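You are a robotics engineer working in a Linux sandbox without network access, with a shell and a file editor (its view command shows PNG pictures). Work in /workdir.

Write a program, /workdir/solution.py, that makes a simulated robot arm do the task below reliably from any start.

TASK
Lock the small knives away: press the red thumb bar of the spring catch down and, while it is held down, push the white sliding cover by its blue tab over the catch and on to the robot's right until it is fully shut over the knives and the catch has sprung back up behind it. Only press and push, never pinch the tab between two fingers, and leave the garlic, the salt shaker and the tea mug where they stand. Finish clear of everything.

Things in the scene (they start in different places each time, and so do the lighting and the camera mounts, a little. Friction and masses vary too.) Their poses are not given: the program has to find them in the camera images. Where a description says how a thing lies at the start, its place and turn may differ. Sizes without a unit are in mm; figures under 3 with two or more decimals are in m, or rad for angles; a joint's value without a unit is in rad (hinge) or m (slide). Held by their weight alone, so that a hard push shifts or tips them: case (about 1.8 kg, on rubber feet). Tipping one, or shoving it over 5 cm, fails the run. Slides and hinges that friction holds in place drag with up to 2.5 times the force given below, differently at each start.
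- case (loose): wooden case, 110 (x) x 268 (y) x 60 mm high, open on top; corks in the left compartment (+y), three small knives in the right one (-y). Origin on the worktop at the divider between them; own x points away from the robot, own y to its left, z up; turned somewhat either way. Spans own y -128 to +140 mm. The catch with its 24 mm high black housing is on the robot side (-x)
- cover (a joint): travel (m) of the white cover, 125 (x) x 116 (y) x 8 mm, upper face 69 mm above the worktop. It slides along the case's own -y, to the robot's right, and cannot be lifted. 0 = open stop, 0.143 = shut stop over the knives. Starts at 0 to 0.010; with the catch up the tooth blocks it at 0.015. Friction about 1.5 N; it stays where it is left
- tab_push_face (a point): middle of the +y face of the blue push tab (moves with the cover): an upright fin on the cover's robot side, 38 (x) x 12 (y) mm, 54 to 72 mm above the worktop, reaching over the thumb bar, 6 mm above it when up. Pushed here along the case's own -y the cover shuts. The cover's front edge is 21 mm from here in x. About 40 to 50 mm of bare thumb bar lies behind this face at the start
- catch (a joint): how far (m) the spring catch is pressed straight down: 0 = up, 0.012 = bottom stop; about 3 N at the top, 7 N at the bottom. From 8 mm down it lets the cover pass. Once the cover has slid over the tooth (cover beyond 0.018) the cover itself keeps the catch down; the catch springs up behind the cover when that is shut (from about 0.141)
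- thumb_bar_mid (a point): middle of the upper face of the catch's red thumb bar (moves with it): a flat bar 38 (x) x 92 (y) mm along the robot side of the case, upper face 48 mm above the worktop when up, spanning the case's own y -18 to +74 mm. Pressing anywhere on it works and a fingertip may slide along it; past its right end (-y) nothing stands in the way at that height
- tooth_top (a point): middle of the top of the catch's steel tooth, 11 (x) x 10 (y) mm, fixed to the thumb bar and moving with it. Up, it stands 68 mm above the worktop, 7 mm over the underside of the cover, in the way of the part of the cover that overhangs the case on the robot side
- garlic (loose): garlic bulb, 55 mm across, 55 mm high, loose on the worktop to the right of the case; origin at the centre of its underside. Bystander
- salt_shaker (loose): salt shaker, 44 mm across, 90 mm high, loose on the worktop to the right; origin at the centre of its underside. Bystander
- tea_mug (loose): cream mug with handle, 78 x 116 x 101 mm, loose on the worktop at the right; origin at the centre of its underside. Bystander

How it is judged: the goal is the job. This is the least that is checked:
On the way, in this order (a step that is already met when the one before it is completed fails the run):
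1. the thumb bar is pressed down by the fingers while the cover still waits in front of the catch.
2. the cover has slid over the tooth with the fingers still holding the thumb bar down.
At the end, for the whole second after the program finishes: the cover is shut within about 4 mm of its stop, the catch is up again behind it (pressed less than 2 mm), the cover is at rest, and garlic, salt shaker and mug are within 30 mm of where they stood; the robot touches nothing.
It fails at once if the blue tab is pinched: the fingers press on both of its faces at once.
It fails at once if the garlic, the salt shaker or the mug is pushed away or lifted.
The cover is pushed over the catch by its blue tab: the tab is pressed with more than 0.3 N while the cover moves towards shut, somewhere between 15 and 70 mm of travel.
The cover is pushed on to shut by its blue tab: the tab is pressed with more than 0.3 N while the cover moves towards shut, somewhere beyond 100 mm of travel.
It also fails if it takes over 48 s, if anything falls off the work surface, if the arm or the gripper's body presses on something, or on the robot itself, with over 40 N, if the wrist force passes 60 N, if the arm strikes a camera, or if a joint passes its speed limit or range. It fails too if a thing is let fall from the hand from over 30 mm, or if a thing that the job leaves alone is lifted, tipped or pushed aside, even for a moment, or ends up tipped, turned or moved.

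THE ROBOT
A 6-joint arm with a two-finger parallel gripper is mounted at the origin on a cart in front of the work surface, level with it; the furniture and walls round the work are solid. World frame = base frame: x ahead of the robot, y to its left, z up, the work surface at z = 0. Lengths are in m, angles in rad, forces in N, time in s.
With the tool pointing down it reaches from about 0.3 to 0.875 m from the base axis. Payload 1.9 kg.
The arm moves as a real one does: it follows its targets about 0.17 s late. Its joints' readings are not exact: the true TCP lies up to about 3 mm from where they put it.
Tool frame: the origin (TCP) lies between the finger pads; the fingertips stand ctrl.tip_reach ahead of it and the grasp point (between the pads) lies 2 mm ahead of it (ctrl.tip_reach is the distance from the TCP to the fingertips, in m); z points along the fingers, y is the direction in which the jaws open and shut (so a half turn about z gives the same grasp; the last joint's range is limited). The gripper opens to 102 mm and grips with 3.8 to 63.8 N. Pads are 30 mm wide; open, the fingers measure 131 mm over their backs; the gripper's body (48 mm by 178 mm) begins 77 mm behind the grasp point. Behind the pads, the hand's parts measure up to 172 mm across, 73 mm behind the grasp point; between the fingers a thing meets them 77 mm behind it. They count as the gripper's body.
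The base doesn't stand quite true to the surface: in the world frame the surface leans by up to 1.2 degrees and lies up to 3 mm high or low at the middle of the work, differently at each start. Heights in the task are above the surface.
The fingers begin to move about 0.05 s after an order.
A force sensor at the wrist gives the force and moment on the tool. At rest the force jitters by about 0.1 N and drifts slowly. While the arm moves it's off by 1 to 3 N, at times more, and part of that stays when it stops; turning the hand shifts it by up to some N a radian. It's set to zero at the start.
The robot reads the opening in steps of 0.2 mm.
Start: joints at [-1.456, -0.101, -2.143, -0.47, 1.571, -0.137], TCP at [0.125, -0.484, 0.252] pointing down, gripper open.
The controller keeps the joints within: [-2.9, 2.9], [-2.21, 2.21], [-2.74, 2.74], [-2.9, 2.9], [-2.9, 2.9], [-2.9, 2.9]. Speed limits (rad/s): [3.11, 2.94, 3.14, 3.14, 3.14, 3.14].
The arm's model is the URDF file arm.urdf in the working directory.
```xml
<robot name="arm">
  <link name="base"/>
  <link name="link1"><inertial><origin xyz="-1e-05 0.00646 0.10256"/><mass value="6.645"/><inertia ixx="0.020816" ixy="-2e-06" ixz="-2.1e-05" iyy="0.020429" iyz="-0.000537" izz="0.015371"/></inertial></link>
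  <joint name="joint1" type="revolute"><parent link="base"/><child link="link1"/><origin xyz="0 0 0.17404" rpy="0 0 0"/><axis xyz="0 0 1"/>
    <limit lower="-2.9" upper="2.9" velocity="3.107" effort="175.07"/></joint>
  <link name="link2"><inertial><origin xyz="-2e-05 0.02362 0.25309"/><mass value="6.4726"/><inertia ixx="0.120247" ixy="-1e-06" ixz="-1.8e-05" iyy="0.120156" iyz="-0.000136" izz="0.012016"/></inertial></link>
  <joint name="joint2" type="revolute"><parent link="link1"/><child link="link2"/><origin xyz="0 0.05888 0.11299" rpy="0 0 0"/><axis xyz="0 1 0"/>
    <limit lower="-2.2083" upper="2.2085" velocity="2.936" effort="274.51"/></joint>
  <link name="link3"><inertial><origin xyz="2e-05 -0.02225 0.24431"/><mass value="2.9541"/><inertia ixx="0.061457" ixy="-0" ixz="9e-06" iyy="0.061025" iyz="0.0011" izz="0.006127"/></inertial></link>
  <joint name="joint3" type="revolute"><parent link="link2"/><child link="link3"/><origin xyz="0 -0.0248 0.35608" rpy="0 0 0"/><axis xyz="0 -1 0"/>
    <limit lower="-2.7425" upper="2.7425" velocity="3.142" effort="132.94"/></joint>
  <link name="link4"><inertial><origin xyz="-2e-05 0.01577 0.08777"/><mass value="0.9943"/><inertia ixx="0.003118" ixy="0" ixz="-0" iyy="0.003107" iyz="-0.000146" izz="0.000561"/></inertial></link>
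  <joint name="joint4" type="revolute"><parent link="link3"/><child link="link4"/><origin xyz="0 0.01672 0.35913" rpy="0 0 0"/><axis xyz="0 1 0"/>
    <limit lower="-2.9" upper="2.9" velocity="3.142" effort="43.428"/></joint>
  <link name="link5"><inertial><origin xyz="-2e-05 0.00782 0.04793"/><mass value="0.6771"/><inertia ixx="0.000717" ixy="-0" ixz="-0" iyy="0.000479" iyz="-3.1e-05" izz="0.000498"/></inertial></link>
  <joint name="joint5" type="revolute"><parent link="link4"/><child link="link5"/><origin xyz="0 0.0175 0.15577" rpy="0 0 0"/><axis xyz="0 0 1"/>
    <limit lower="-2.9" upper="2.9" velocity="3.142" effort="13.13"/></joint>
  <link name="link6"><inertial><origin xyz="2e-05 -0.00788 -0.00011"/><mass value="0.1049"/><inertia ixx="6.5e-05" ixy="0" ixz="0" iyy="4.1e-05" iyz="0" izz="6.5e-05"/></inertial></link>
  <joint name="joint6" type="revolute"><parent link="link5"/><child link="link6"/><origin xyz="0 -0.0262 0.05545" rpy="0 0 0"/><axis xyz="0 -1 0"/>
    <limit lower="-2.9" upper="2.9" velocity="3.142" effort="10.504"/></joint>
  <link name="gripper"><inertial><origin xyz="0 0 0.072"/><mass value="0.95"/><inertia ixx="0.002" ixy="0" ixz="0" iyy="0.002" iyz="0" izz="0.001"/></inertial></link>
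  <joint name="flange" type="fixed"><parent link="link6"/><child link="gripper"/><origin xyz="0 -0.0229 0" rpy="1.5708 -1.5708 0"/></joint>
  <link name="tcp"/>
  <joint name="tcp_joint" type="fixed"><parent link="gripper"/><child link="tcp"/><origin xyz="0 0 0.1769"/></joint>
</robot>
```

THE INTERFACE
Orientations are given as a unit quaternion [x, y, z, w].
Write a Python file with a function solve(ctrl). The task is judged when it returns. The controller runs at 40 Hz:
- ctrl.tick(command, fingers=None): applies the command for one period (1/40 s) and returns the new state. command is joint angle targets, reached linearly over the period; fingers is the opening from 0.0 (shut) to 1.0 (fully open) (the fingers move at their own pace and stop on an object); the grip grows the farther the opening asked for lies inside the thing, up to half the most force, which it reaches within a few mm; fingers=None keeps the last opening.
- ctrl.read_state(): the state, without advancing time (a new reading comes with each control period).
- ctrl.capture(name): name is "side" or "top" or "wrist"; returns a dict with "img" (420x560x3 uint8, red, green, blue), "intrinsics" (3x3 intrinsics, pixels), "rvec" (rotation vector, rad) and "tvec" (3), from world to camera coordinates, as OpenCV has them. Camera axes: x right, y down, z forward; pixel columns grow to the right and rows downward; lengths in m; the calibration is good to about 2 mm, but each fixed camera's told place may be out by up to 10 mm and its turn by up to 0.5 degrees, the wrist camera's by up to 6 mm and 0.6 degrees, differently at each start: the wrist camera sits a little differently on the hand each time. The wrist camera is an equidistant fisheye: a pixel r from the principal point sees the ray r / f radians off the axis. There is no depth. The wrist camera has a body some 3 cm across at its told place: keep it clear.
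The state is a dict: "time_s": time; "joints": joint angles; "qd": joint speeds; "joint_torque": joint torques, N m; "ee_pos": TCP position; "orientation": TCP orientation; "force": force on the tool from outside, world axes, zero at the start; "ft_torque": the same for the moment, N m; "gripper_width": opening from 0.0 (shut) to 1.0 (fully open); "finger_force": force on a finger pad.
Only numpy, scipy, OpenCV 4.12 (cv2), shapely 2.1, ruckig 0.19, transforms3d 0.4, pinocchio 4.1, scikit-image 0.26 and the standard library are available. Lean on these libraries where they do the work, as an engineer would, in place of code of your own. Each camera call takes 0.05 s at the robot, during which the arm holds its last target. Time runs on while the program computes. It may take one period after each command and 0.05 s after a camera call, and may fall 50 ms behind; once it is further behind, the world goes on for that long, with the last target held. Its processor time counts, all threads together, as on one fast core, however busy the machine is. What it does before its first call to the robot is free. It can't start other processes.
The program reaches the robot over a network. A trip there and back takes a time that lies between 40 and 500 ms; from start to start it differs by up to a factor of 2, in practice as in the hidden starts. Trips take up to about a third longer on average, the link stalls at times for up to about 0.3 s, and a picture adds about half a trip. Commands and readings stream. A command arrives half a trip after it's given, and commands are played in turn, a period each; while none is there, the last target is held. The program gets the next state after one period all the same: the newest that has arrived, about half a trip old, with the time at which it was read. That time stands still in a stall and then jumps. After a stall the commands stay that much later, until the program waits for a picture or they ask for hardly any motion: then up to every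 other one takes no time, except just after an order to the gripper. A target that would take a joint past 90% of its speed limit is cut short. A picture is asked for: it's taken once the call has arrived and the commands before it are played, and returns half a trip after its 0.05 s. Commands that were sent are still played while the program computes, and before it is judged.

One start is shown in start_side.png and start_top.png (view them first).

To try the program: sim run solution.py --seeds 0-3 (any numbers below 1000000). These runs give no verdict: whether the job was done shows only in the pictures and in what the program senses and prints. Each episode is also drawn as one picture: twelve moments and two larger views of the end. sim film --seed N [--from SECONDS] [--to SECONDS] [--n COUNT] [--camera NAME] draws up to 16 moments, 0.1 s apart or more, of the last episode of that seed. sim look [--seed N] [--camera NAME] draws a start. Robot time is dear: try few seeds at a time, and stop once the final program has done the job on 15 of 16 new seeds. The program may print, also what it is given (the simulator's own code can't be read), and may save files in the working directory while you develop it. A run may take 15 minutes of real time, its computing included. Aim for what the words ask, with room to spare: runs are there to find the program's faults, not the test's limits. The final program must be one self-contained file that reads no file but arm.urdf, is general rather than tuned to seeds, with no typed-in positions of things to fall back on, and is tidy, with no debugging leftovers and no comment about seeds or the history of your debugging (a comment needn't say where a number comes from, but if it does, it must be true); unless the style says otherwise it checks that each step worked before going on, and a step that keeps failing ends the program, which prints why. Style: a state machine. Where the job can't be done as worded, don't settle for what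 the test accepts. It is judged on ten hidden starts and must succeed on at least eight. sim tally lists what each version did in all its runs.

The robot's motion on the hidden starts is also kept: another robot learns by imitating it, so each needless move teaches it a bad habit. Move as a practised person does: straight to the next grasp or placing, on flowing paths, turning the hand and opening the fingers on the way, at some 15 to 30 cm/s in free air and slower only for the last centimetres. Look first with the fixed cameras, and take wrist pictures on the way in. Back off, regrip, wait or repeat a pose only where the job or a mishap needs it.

View /workdir/start_side.png

View /workdir/start_top.png

```bash
cd /workdir; ls -la; sim --help; cat arm.urdf | head -50; nproc; python --version
```

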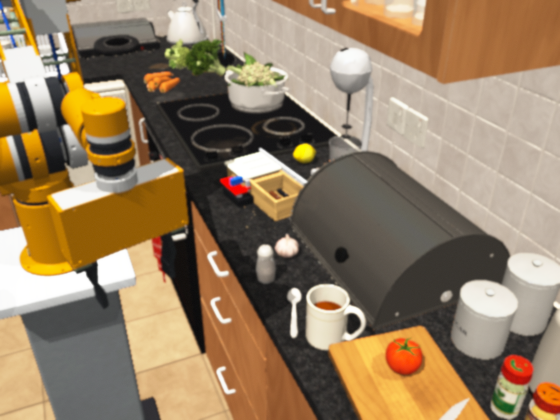

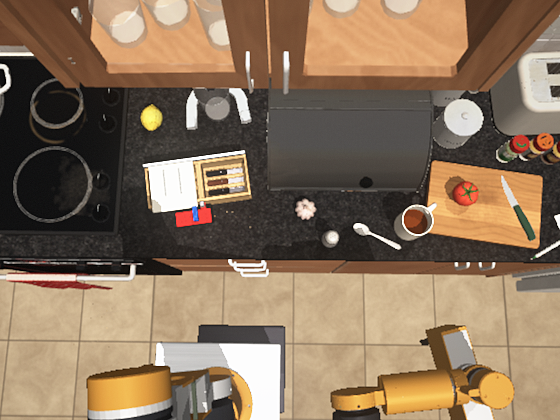

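```text
total 656
drwxr-xr-x  3 agent agent   4096 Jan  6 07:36 .
drwxr-xr-x 23 root  root    4096 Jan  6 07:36 ..
-rw-r--r--  1 agent agent   3054 Jan  1  1970 arm.urdf
drwxr-xr-x  2 agent agent   4096 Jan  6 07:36 pics
-rw-r--r--  1 agent agent 314806 Jan  1  1970 start_side.png
-rw-r--r--  1 agent agent 339137 Jan  1  1970 start_top.png
usage: sim [-h] {run,look,film,tally} ...

positional arguments:
  {run,look,film,tally}

options:
  -h, --help            show this help message and exit
<robot name="arm">
  <link name="base"/>
  <link name="link1"><inertial><origin xyz="-1e-05 0.00646 0.10256"/><mass value="6.645"/><inertia ixx="0.020816" ixy="-2e-06" ixz="-2.1e-05" iyy="0.020429" iyz="-0.000537" izz="0.015371"/></inertial></link>
  <joint name="joint1" type="revolute"><parent link="base"/><child link="link1"/><origin xyz="0 0 0.17404" rpy="0 0 0"/><axis xyz="0 0 1"/>
    <limit lower="-2.9" upper="2.9" velocity="3.107" effort="175.07"/></joint>
  <link name="link2"><inertial><origin xyz="-2e-05 0.02362 0.25309"/><mass value="6.4726"/><inertia ixx="0.120247" ixy="-1e-06" ixz="-1.8e-05" iyy="0.120156" iyz="-0.000136" izz="0.012016"/></inertial></link>
  <joint name="joint2" type="revolute"><parent link="link1"/><child link="link2"/><origin xyz="0 0.05888 0.11299" rpy="0 0 0"/><axis xyz="0 1 0"/>
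    <limit lower="-2.2083" upper="2.2085" velocity="2.936" effort="274.51"/></joint>
  <link name="link3"><inertial><origin xyz="2e-05 -0.02225 0.24431"/><mass value="2.9541"/><inertia ixx="0.061457" ixy="-0" ixz="9e-06" iyy="0.061025" iyz="0.0011" izz="0.006127"/></inertial></link>
  <joint name="joint3" type="revolute"><parent link="link2"/><child link="link3"/><origin xyz="0 -0.0248 0.35608" rpy="0 0 0"/><axis xyz="0 -1 0"/>
    <limit lower="-2.7425" upper="2.7425" velocity="3.142" effort="132.94"/></joint>
  <link name="link4"><inertial><origin xyz="-2e-05 0.01577 0.08777"/><mass value="0.9943"/><inertia ixx="0.003118" ixy="0" ixz="-0" iyy="0.003107" iyz="-0.000146" izz="0.000561"/></inertial></link>
  <joint name="joint4" type="revolute"><parent link="link3"/><child link="link4"/><origin xyz="0 0.01672 0.35913" rpy="0 0 0"/><axis xyz="0 1 0"/>
    <limit lower="-2.9" upper="2.9" velocity="3.142" effort="43.428"/></joint>
  <link name="link5"><inertial><origin xyz="-2e-05 0.00782 0.04793"/><mass value="0.6771"/><inertia ixx="0.000717" ixy="-0" ixz="-0" iyy="0.000479" iyz="-3.1e-05" izz="0.000498"/></inertial></link>
  <joint name="joint5" type="revolute"><parent link="link4"/><child link="link5"/><origin xyz="0 0.0175 0.15577" rpy="0 0 0"/><axis xyz="0 0 1"/>
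    <limit lower="-2.9" upper="2.9" velocity="3.142" effort="13.13"/></joint>
  <link name="link6"><inertial><origin xyz="2e-05 -0.00788 -0.00011"/><mass value="0.1049"/><inertia ixx="6.5e-05" ixy="0" ixz="0" iyy="4.1e-05" iyz="0" izz="6.5e-05"/></inertial></link>
  <joint name="joint6" type="revolute"><parent link="link5"/><child link="link6"/><origin xyz="0 -0.0262 0.05545" rpy="0 0 0"/><axis xyz="0 -1 0"/>
    <limit lower="-2.9" upper="2.9" velocity="3.142" effort="10.504"/></joint>
  <link name="gripper"><inertial><origin xyz="0 0 0.072"/><mass value="0.95"/><inertia ixx="0.002" ixy="0" ixz="0" iyy="0.002" iyz="0" izz="0.001"/></inertial></link>
  <joint name="flange" type="fixed"><parent link="link6"/><child link="gripper"/><origin xyz="0 -0.0229 0" rpy="1.5708 -1.5708 0"/></joint>
  <link name="tcp"/>
  <joint name="tcp_joint" type="fixed"><parent link="gripper"/><child link="tcp"/><origin xyz="0 0 0.1769"/></joint>
</robot>4
Python 3.13.15
```

```bash
cd /workdir; for c in run look film tally; do sim $c --help; done; ls pics
python -c "
import cv2
a=cv2.imread('start_top.png');b=cv2.imread('start_side.png');print(a.shape)
cv2.imwrite('/tmp/z.png',np.hstack([cv2.resize(a[130:250,130:280],None,fx=6,fy=6,interpolation=cv2.INTER_CUBIC),cv2.resize(b[125:245,200:330],None,fx=6,fy=6,interpolation=cv2.INTER_CUBIC)])) if (np:=__import__('numpy')) else 0
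"
```

View /tmp/z.png

```text
usage: sim run [-h] [--seeds SEEDS] [--film] program

positional arguments:
  program

options:
  -h, --help     show this help message and exit
  --seeds SEEDS
  --film
usage: sim look [-h] [--seed SEED] [--camera CAMERA]

options:
  -h, --help       show this help message and exit
  --seed SEED
  --camera CAMERA
usage: sim film [-h] [--seed SEED] [--from START] [--to STOP] [--n N]
                [--camera CAMERA]

options:
  -h, --help       show this help message and exit
  --seed SEED
  --from START
  --to STOP
  --n N
  --camera CAMERA
usage: sim tally [-h] [program]

positional arguments:
  program

options:
  -h, --help  show this help message and exit
(420, 560, 3)
```

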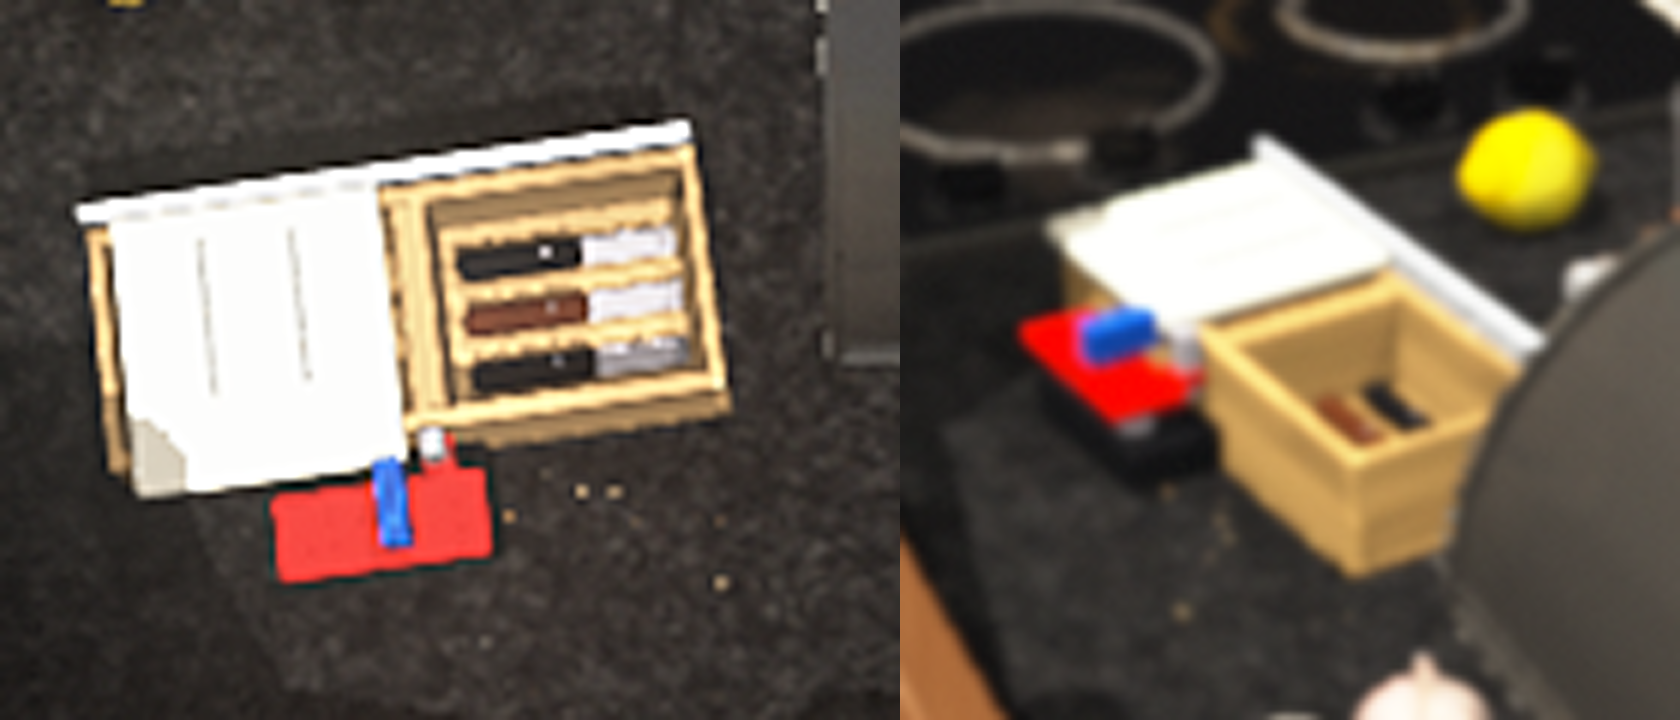

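```bash
cd /workdir; for s in 1 2 3 4 5 6; do sim look --seed $s --camera top;  sim look --seed $s --camera side; done; sim look --seed 1 --camera wrist; ls pics
```

```text
picture: /workdir/pics/look_1.png
picture: /workdir/pics/look_2.png
picture: /workdir/pics/look_3.png
picture: /workdir/pics/look_4.png
picture: /workdir/pics/look_5.png
picture: /workdir/pics/look_6.png
picture: /workdir/pics/look_7.png
picture: /workdir/pics/look_8.png
picture: /workdir/pics/look_9.png
picture: /workdir/pics/look_10.png
picture: /workdir/pics/look_11.png
picture: /workdir/pics/look_12.png
picture: /workdir/pics/look_13.png
look_1.png
look_10.png
look_11.png
look_12.png
look_13.png
look_2.png
look_3.png
look_4.png
look_5.png
look_6.png
look_7.png
look_8.png
look_9.png
```

```bash
cd /workdir; python -c "
import cv2,numpy as np
I=[cv2.imread(f'pics/look_{i}.png') for i in range(1,14)];print([i.shape for i in I])
I=[cv2.resize(i,(560,420)) for i in I]
cv2.imwrite('/tmp/z.png',np.vstack([np.hstack(I[0:6:2]),np.hstack(I[6:12:2]),np.hstack([I[1],I[3],I[12]])]))
"
```

View /tmp/z.png

```text
[(420, 560, 3), (420, 560, 3), (420, 560, 3), (420, 560, 3), (420, 560, 3), (420, 560, 3), (420, 560, 3), (420, 560, 3), (420, 560, 3), (420, 560, 3), (420, 560, 3), (420, 560, 3), (420, 560, 3)]
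```

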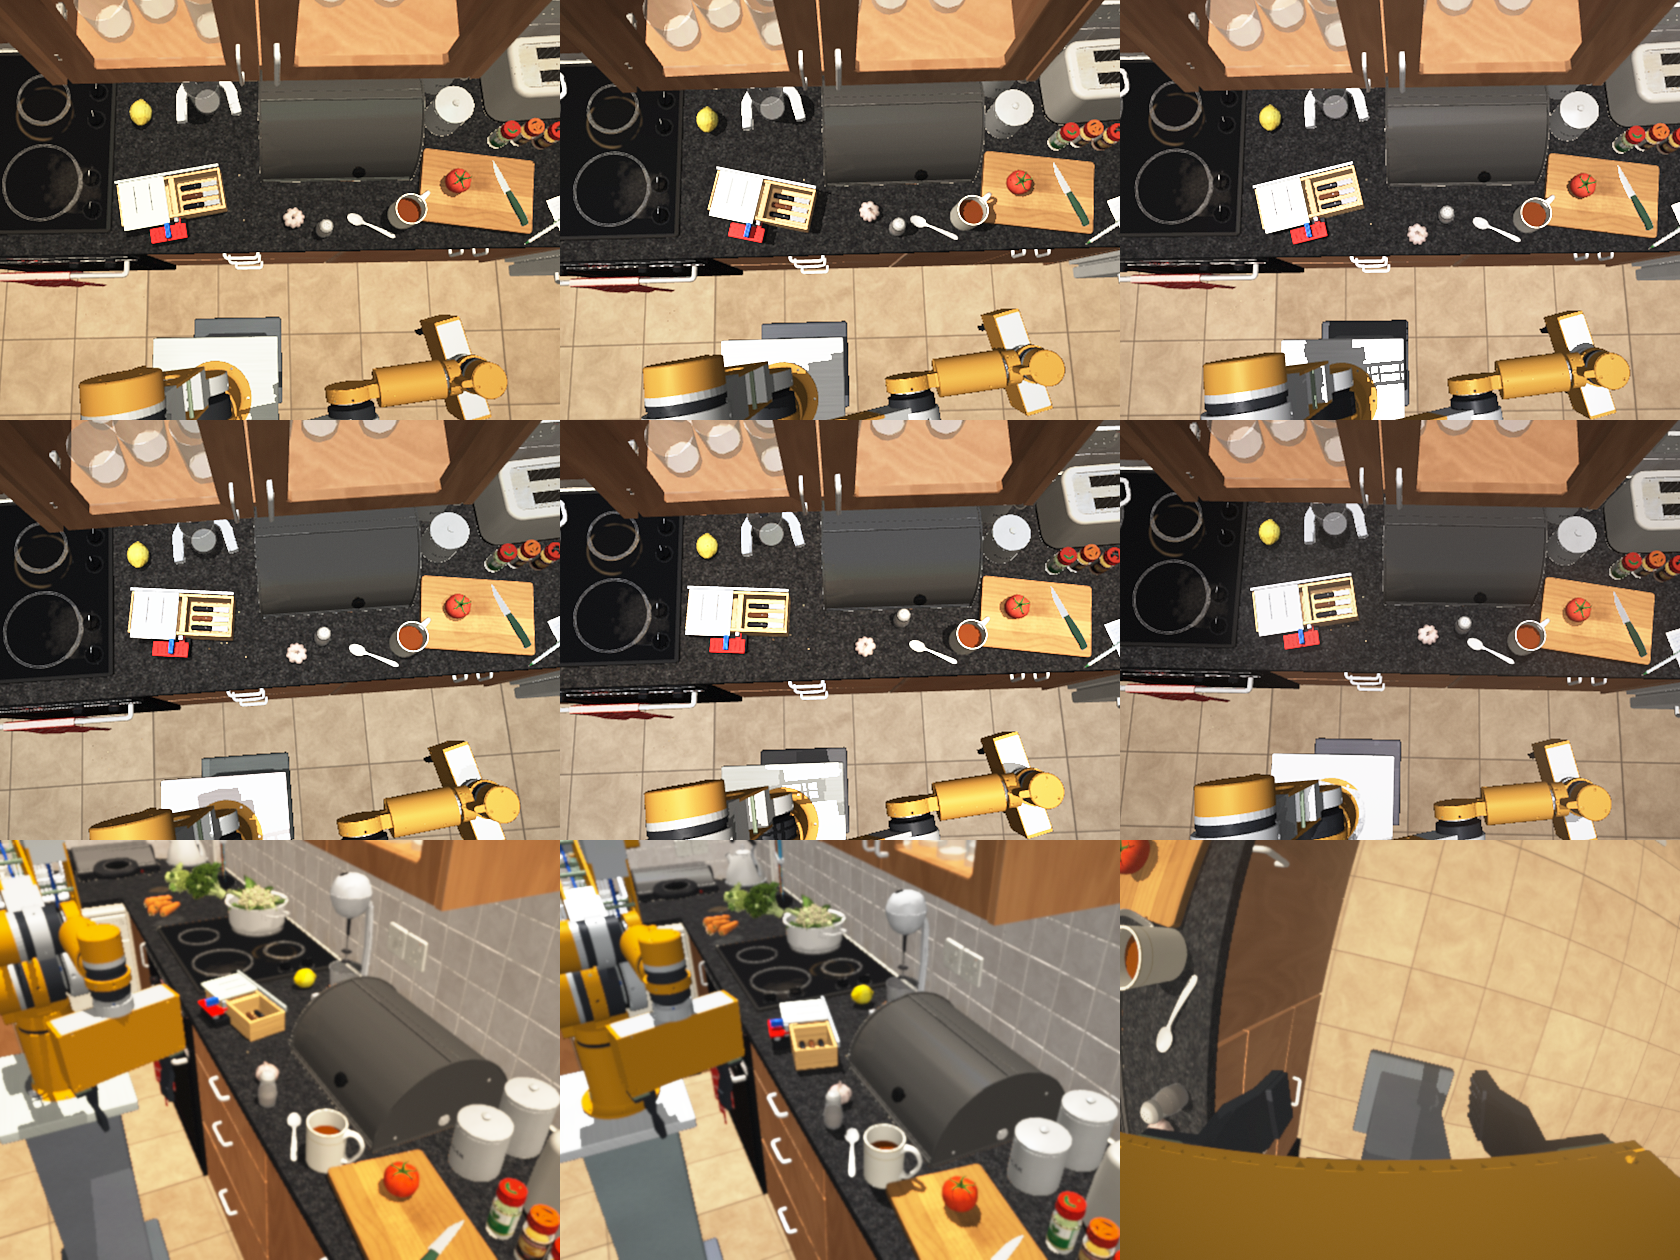

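```bash
cd /workdir; mkdir -p dev; cat > dev/probe.py <<'E'
import numpy as np, cv2, pickle, pinocchio as pin, time
from scipy.spatial.transform import Rotation as Rot
M=pin.buildModelFromUrdf('arm.urdf');D=M.createData();F=M.getFrameId('tcp')
def fk(q):
    pin.framesForwardKinematics(M,D,np.array(q));return D.oMf[F].copy()
def ik(p,R,q):
    q=np.array(q,float)
    for _ in range(100):
        T=fk(q);e=np.r_[p-T.translation,pin.log3(R@T.rotation.T)]
        if np.linalg.norm(e)<1e-7:break
        J=pin.computeFrameJacobian(M,D,q,F,pin.LOCAL_WORLD_ALIGNED)
        d=np.linalg.solve(J,e);q+=d*min(1,.3/abs(d).max())
    return q
def solve(ctrl):
    out={};log=[]
    s=ctrl.read_state();print(s,ctrl.tip_reach,[a for a in dir(ctrl) if a[0]!='_'])
    def cap(n,k):
        c=ctrl.capture(n);c['s']=ctrl.read_state();out[k]=c
        R=Rot.from_rotvec(np.ravel(c['rvec'])).as_matrix();C=-R.T@np.ravel(c['tvec'])
        print(k,c['s']['time_s'],C,c['intrinsics'].tolist())
        if n=='wrist':
            T=fk(c['s']['joints']);print(' in tool',T.rotation.T@(C-T.translation),(T.rotation.T@R.T).round(3).tolist())
        return c,R,C
    c,R,C=cap('top','top');cap('side','side');cap('wrist','w0')
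    q=np.array(s['joints']);print(fk(q))
    im=c['img'].astype(int);b=(im[...,2]-np.maximum(im[...,0],im[...,1])>60);b[260:]=0
    v,u=np.nonzero(b);d=R.T@np.linalg.solve(c['intrinsics'],[np.median(u),np.median(v),1]);P=C+d*(0.07-C[2])/d[2];print('tab',P)
    def go(q1,T,f):
        nonlocal q
        for t in np.r_[np.linspace(0,1,int(T*40)),np.ones(30)]:
            a=t**3*(10-15*t+6*t*t);qq=q+(q1-q)*a;log.append((qq,ctrl.tick(qq,f)))
        q=q1
    R0=fk(q+[1.456,0,0,0,0,0]).rotation;print(R0)
    yaw=np.arctan2(R0[1,0],R0[0,0]);yaw=np.round(yaw/(np.pi/2))*np.pi/2
    Rd=Rot.from_euler('z',yaw).as_matrix()@np.diag([1,-1,-1.])
    go(ik(np.r_[P[:2]+[0,.03],.17],Rd,q+[1.456,0,0,0,0,0]),3,0);cap('wrist','w1');print(q)
    go(ik(np.r_[P[:2]+[0,.03],.11],Rd,q),1,0);cap('wrist','w2');cap('side','s2');cap('top','t2')
    pickle.dump((out,log),open('dev/probe.pkl','wb'))
    cv2.imwrite('dev/p.png',np.vstack([np.hstack([out[k]['img'][...,::-1] for k in r]) for r in (('w0','w1','w2'),('top','t2','s2'))]))
E
sim run dev/probe.py --seeds 1
```

View /workdir/dev/p.png

```text
seed 1: ran (8.43 s, 0.07 s of it while the program computed)
  peaks (forces smoothed over 0.04 s; joint_speed as a share of its limit): {'wrist_N': 0.76, 'joint_speed': 0.34}
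  printed:
    {'time_s': 0.0, 'joints': array([-1.45600355, -0.10089493, -2.14341213, -0.46981127,  1.57079912,
           -0.13699069]), 'qd': array([-0.00068428,  0.00061779, -0.00285844, -0.00113523,  0.0029656 ,
            0.00220672]), 'joint_torque': array([ 2.74879545e-01, -1.55443510e+01,  1.92781373e+01, -4.50626949e+00,
            3.27548091e-02,  1.53317360e-02]), 'ee_pos': array([ 0.12452945, -0.48375093,  0.25170038]), 'orientation': array([ 7.90294389e-01, -6.12726585e-01, -6.66617008e-04, -6.83576525e-04]), 'force': array([0., 0., 0.]), 'ft_torque': array([0.01404541, 0.00936307, 0.00529246]), 'finger_force': 0.0, 'gripper_width': 0.9994801883091409} 0.014 ['Unreachable', 'capture', 'read_state', 'tick', 'tip_reach']
    top 0.1583 [ 0.264656   -0.14897961  1.35718796] [[512.7135191809315, 0.0, 277.9442036025404], [0.0, 512.7135191809315, 206.9843487267198], [0.0, 0.0, 1.0]]
    side 0.3833 [ 0.08267471 -1.18432894  0.79916903] [[542.1870113701939, 0.0, 272.75544472644157], [0.0, 542.1870113701939, 210.8329839640299], [0.0, 0.0, 1.0]]
    w0 0.6083 [ 0.13322424 -0.55658031  0.40947057] [[331.69140127041436, 0.0, 281.56420487426317], [0.0, 331.69140127041436, 200.96261946844913], [0.0, 0.0, 1.0]]
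     in tool [ 0.07240317  0.00968708 -0.15790208] [[0.0, -0.967, -0.256], [1.0, 0.0, -0.001], [0.001, -0.256, 0.967]]
      R =
        0.249128    -0.968471 -0.000212399
       -0.968469    -0.249128   0.00189828
     -0.00189134 -0.000267212    -0.999998
      p =   0.12453 -0.483751    0.2517
    
    tab [0.4143225  0.12519077 0.07      ]
    [[ 9.90630622e-01  1.36555198e-01 -1.91011131e-03]
     [ 1.36555460e-01 -9.90632428e-01  6.43588189e-06]
     [-1.89133935e-03 -2.67211709e-04 -9.99998176e-01]]
    w1 4.6 [0.48674438 0.14546024 0.32791435] [[331.69140127041436, 0.0, 281.56420487426317], [0.0, 331.69140127041436, 200.96261946844913], [0.0, 0.0, 1.0]]
     in tool [ 0.07241144  0.00971743 -0.15790513] [[0.0, -0.967, -0.256], [1.0, 0.0, -0.001], [0.001, -0.256, 0.967]]
    [ 0.20339643 -0.10254041 -2.42502221 -0.75168474  1.57079273  0.20339276]
    w2 6.5667 [0.48673199 0.14553739 0.2680092 ] [[331.69140127041436, 0.0, 281.56420487426317], [0.0, 331.69140127041436, 200.96261946844913], [0.0, 0.0, 1.0]]
     in tool [ 0.07241352  0.0096709  -0.15796283] [[0.0, -0.967, -0.256], [1.0, 0.0, -0.001], [0.001, -0.256, 0.967]]
    s2 6.7917 [ 0.08267471 -1.18432894  0.79916903] [[542.1870113701939, 0.0, 272.75544472644157], [0.0, 542.1870113701939, 210.8329839640299], [0.0, 0.0, 1.0]]
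    t2 7.0083 [ 0.264656   -0.14897961  1.35718796] [[512.7135191809315, 0.0, 277.9442036025404], [0.0, 512.7135191809315, 206.9843487267198], [0.0, 0.0, 1.0]]
seed 1 drawn, picture: /workdir/pics/film_1_1.png
1 run
```

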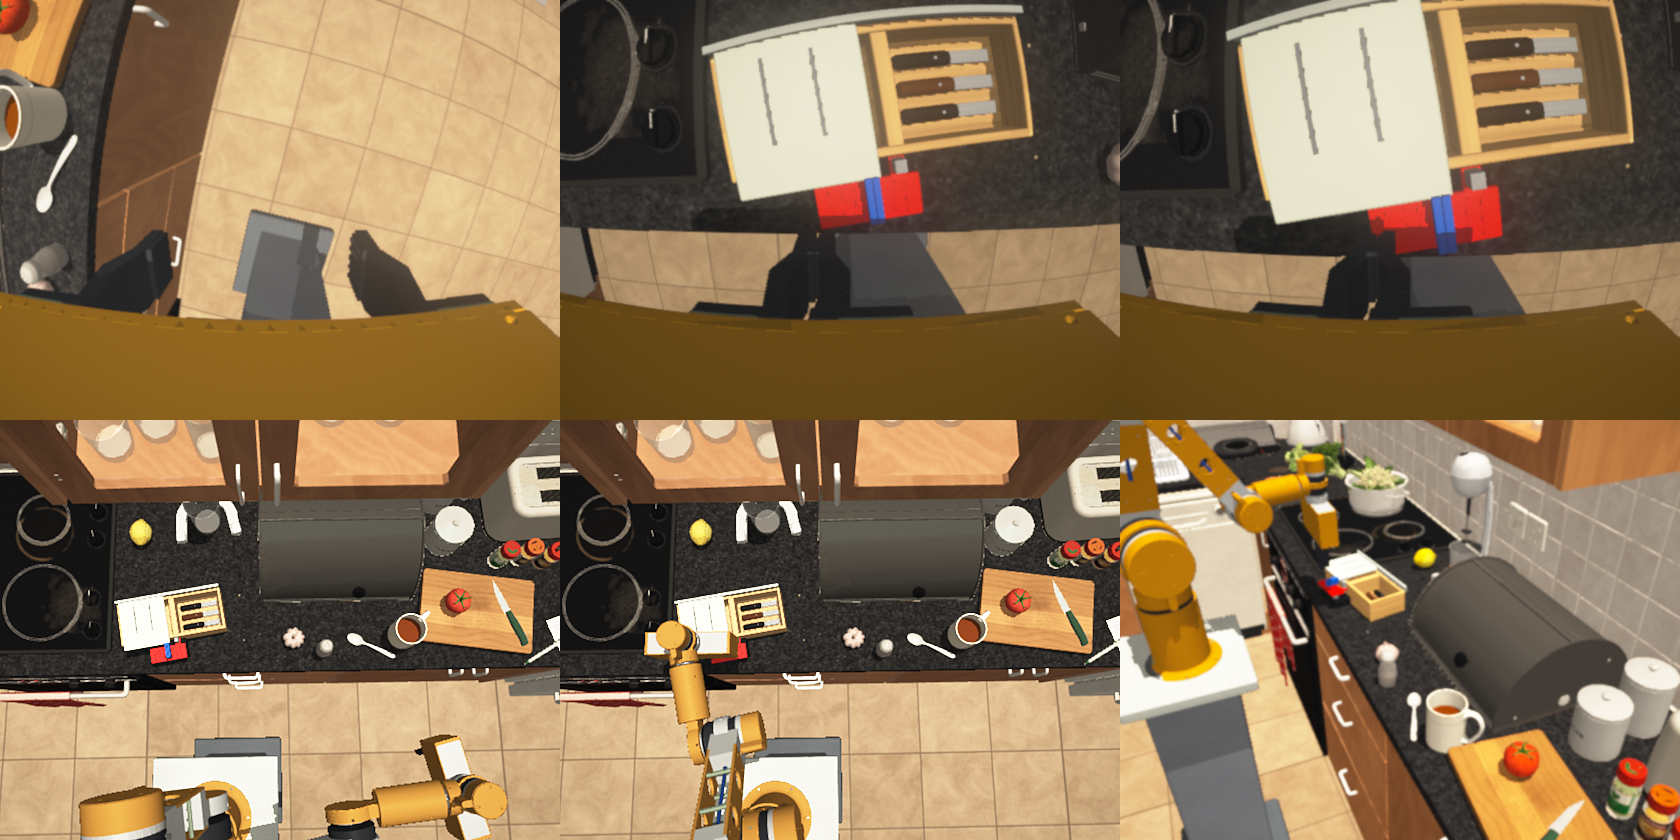

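```bash
cd /workdir; python -c "
import cv2,numpy as np,pickle
o,l=pickle.load(open('dev/probe.pkl','rb'))
g=lambda k,a,b,c,d,f,ga:cv2.resize((255*(o[k]['img'][a:b,c:d,::-1]/255)**ga).astype('uint8'),None,fx=f,fy=f,interpolation=cv2.INTER_CUBIC)
cv2.imwrite('/tmp/z.png',np.vstack([g('w0',210,330,60,460,4,.6),g('w2',130,330,100,500,4,.6)]))
for qq,s in l[::10]: print(round(s['time_s'],3),s['force'].round(2),s['ee_pos'].round(4),round(s['gripper_width'],3),round(s['finger_force'],1))
"
```

View /tmp/z.png

View /workdir/pics/film_1_1.png

```text
0.65 [0.02 0.03 0.  ] [ 0.1245 -0.4837  0.2517] 0.999 0.0
0.892 [ 0.06 -0.03 -0.09] [ 0.1245 -0.4837  0.2517] 0.818 0.0
1.15 [-0.8  -0.22 -0.61] [ 0.128  -0.4825  0.2512] 0.087 0.0
1.4 [ 0.23  0.24 -0.3 ] [ 0.15   -0.4749  0.2487] 0.004 0.0
1.65 [-0.34  1.73 -0.48] [ 0.1975 -0.4539  0.2432] 0.004 0.0
1.9 [0.71 0.82 1.42] [ 0.2627 -0.4143  0.2351] 0.004 0.0
2.15 [ 1.77  2.77 -0.52] [ 0.3422 -0.342   0.2238] 0.004 0.0
2.392 [2.67 2.45 1.3 ] [ 0.4083 -0.2443  0.2114] 0.004 0.0
2.642 [3.08 3.21 0.71] [ 0.4487 -0.1283  0.1987] 0.004 0.0
2.892 [1.47 4.81 0.23] [ 0.4576 -0.0182  0.1875] 0.004 0.0
3.142 [1.43 4.54 0.32] [0.4453 0.0683 0.1787] 0.004 0.0
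3.383 [ 1.21  3.89 -0.42] [0.4285 0.1221 0.1731] 0.004 0.0
3.65 [ 1.26  5.04 -0.77] [0.417  0.1493 0.1704] 0.004 0.0
3.9 [ 1.11  4.92 -0.06] [0.4147 0.1543 0.1701] 0.004 0.0
4.142 [ 1.36  4.96 -0.01] [0.4145 0.1548 0.17  ] 0.004 0.0
4.6 [ 1.25  4.79 -0.17] [0.4143 0.1552 0.17  ] 0.004 0.0
4.875 [ 1.3   4.83 -0.08] [0.4144 0.1552 0.1701] 0.004 0.0
5.108 [1.39 4.9  0.61] [0.4156 0.1554 0.1663] 0.004 0.0
5.367 [ 1.14  4.51 -0.02] [0.4163 0.1556 0.1425] 0.004 0.0
5.625 [ 0.93  5.1  -0.28] [0.4143 0.1552 0.1165] 0.004 0.0
5.875 [ 1.21  4.66 -0.01] [0.4143 0.1552 0.1105] 0.004 0.0
6.092 [1.17 4.91 0.1 ] [0.4147 0.1553 0.1107] 0.004 0.0
```

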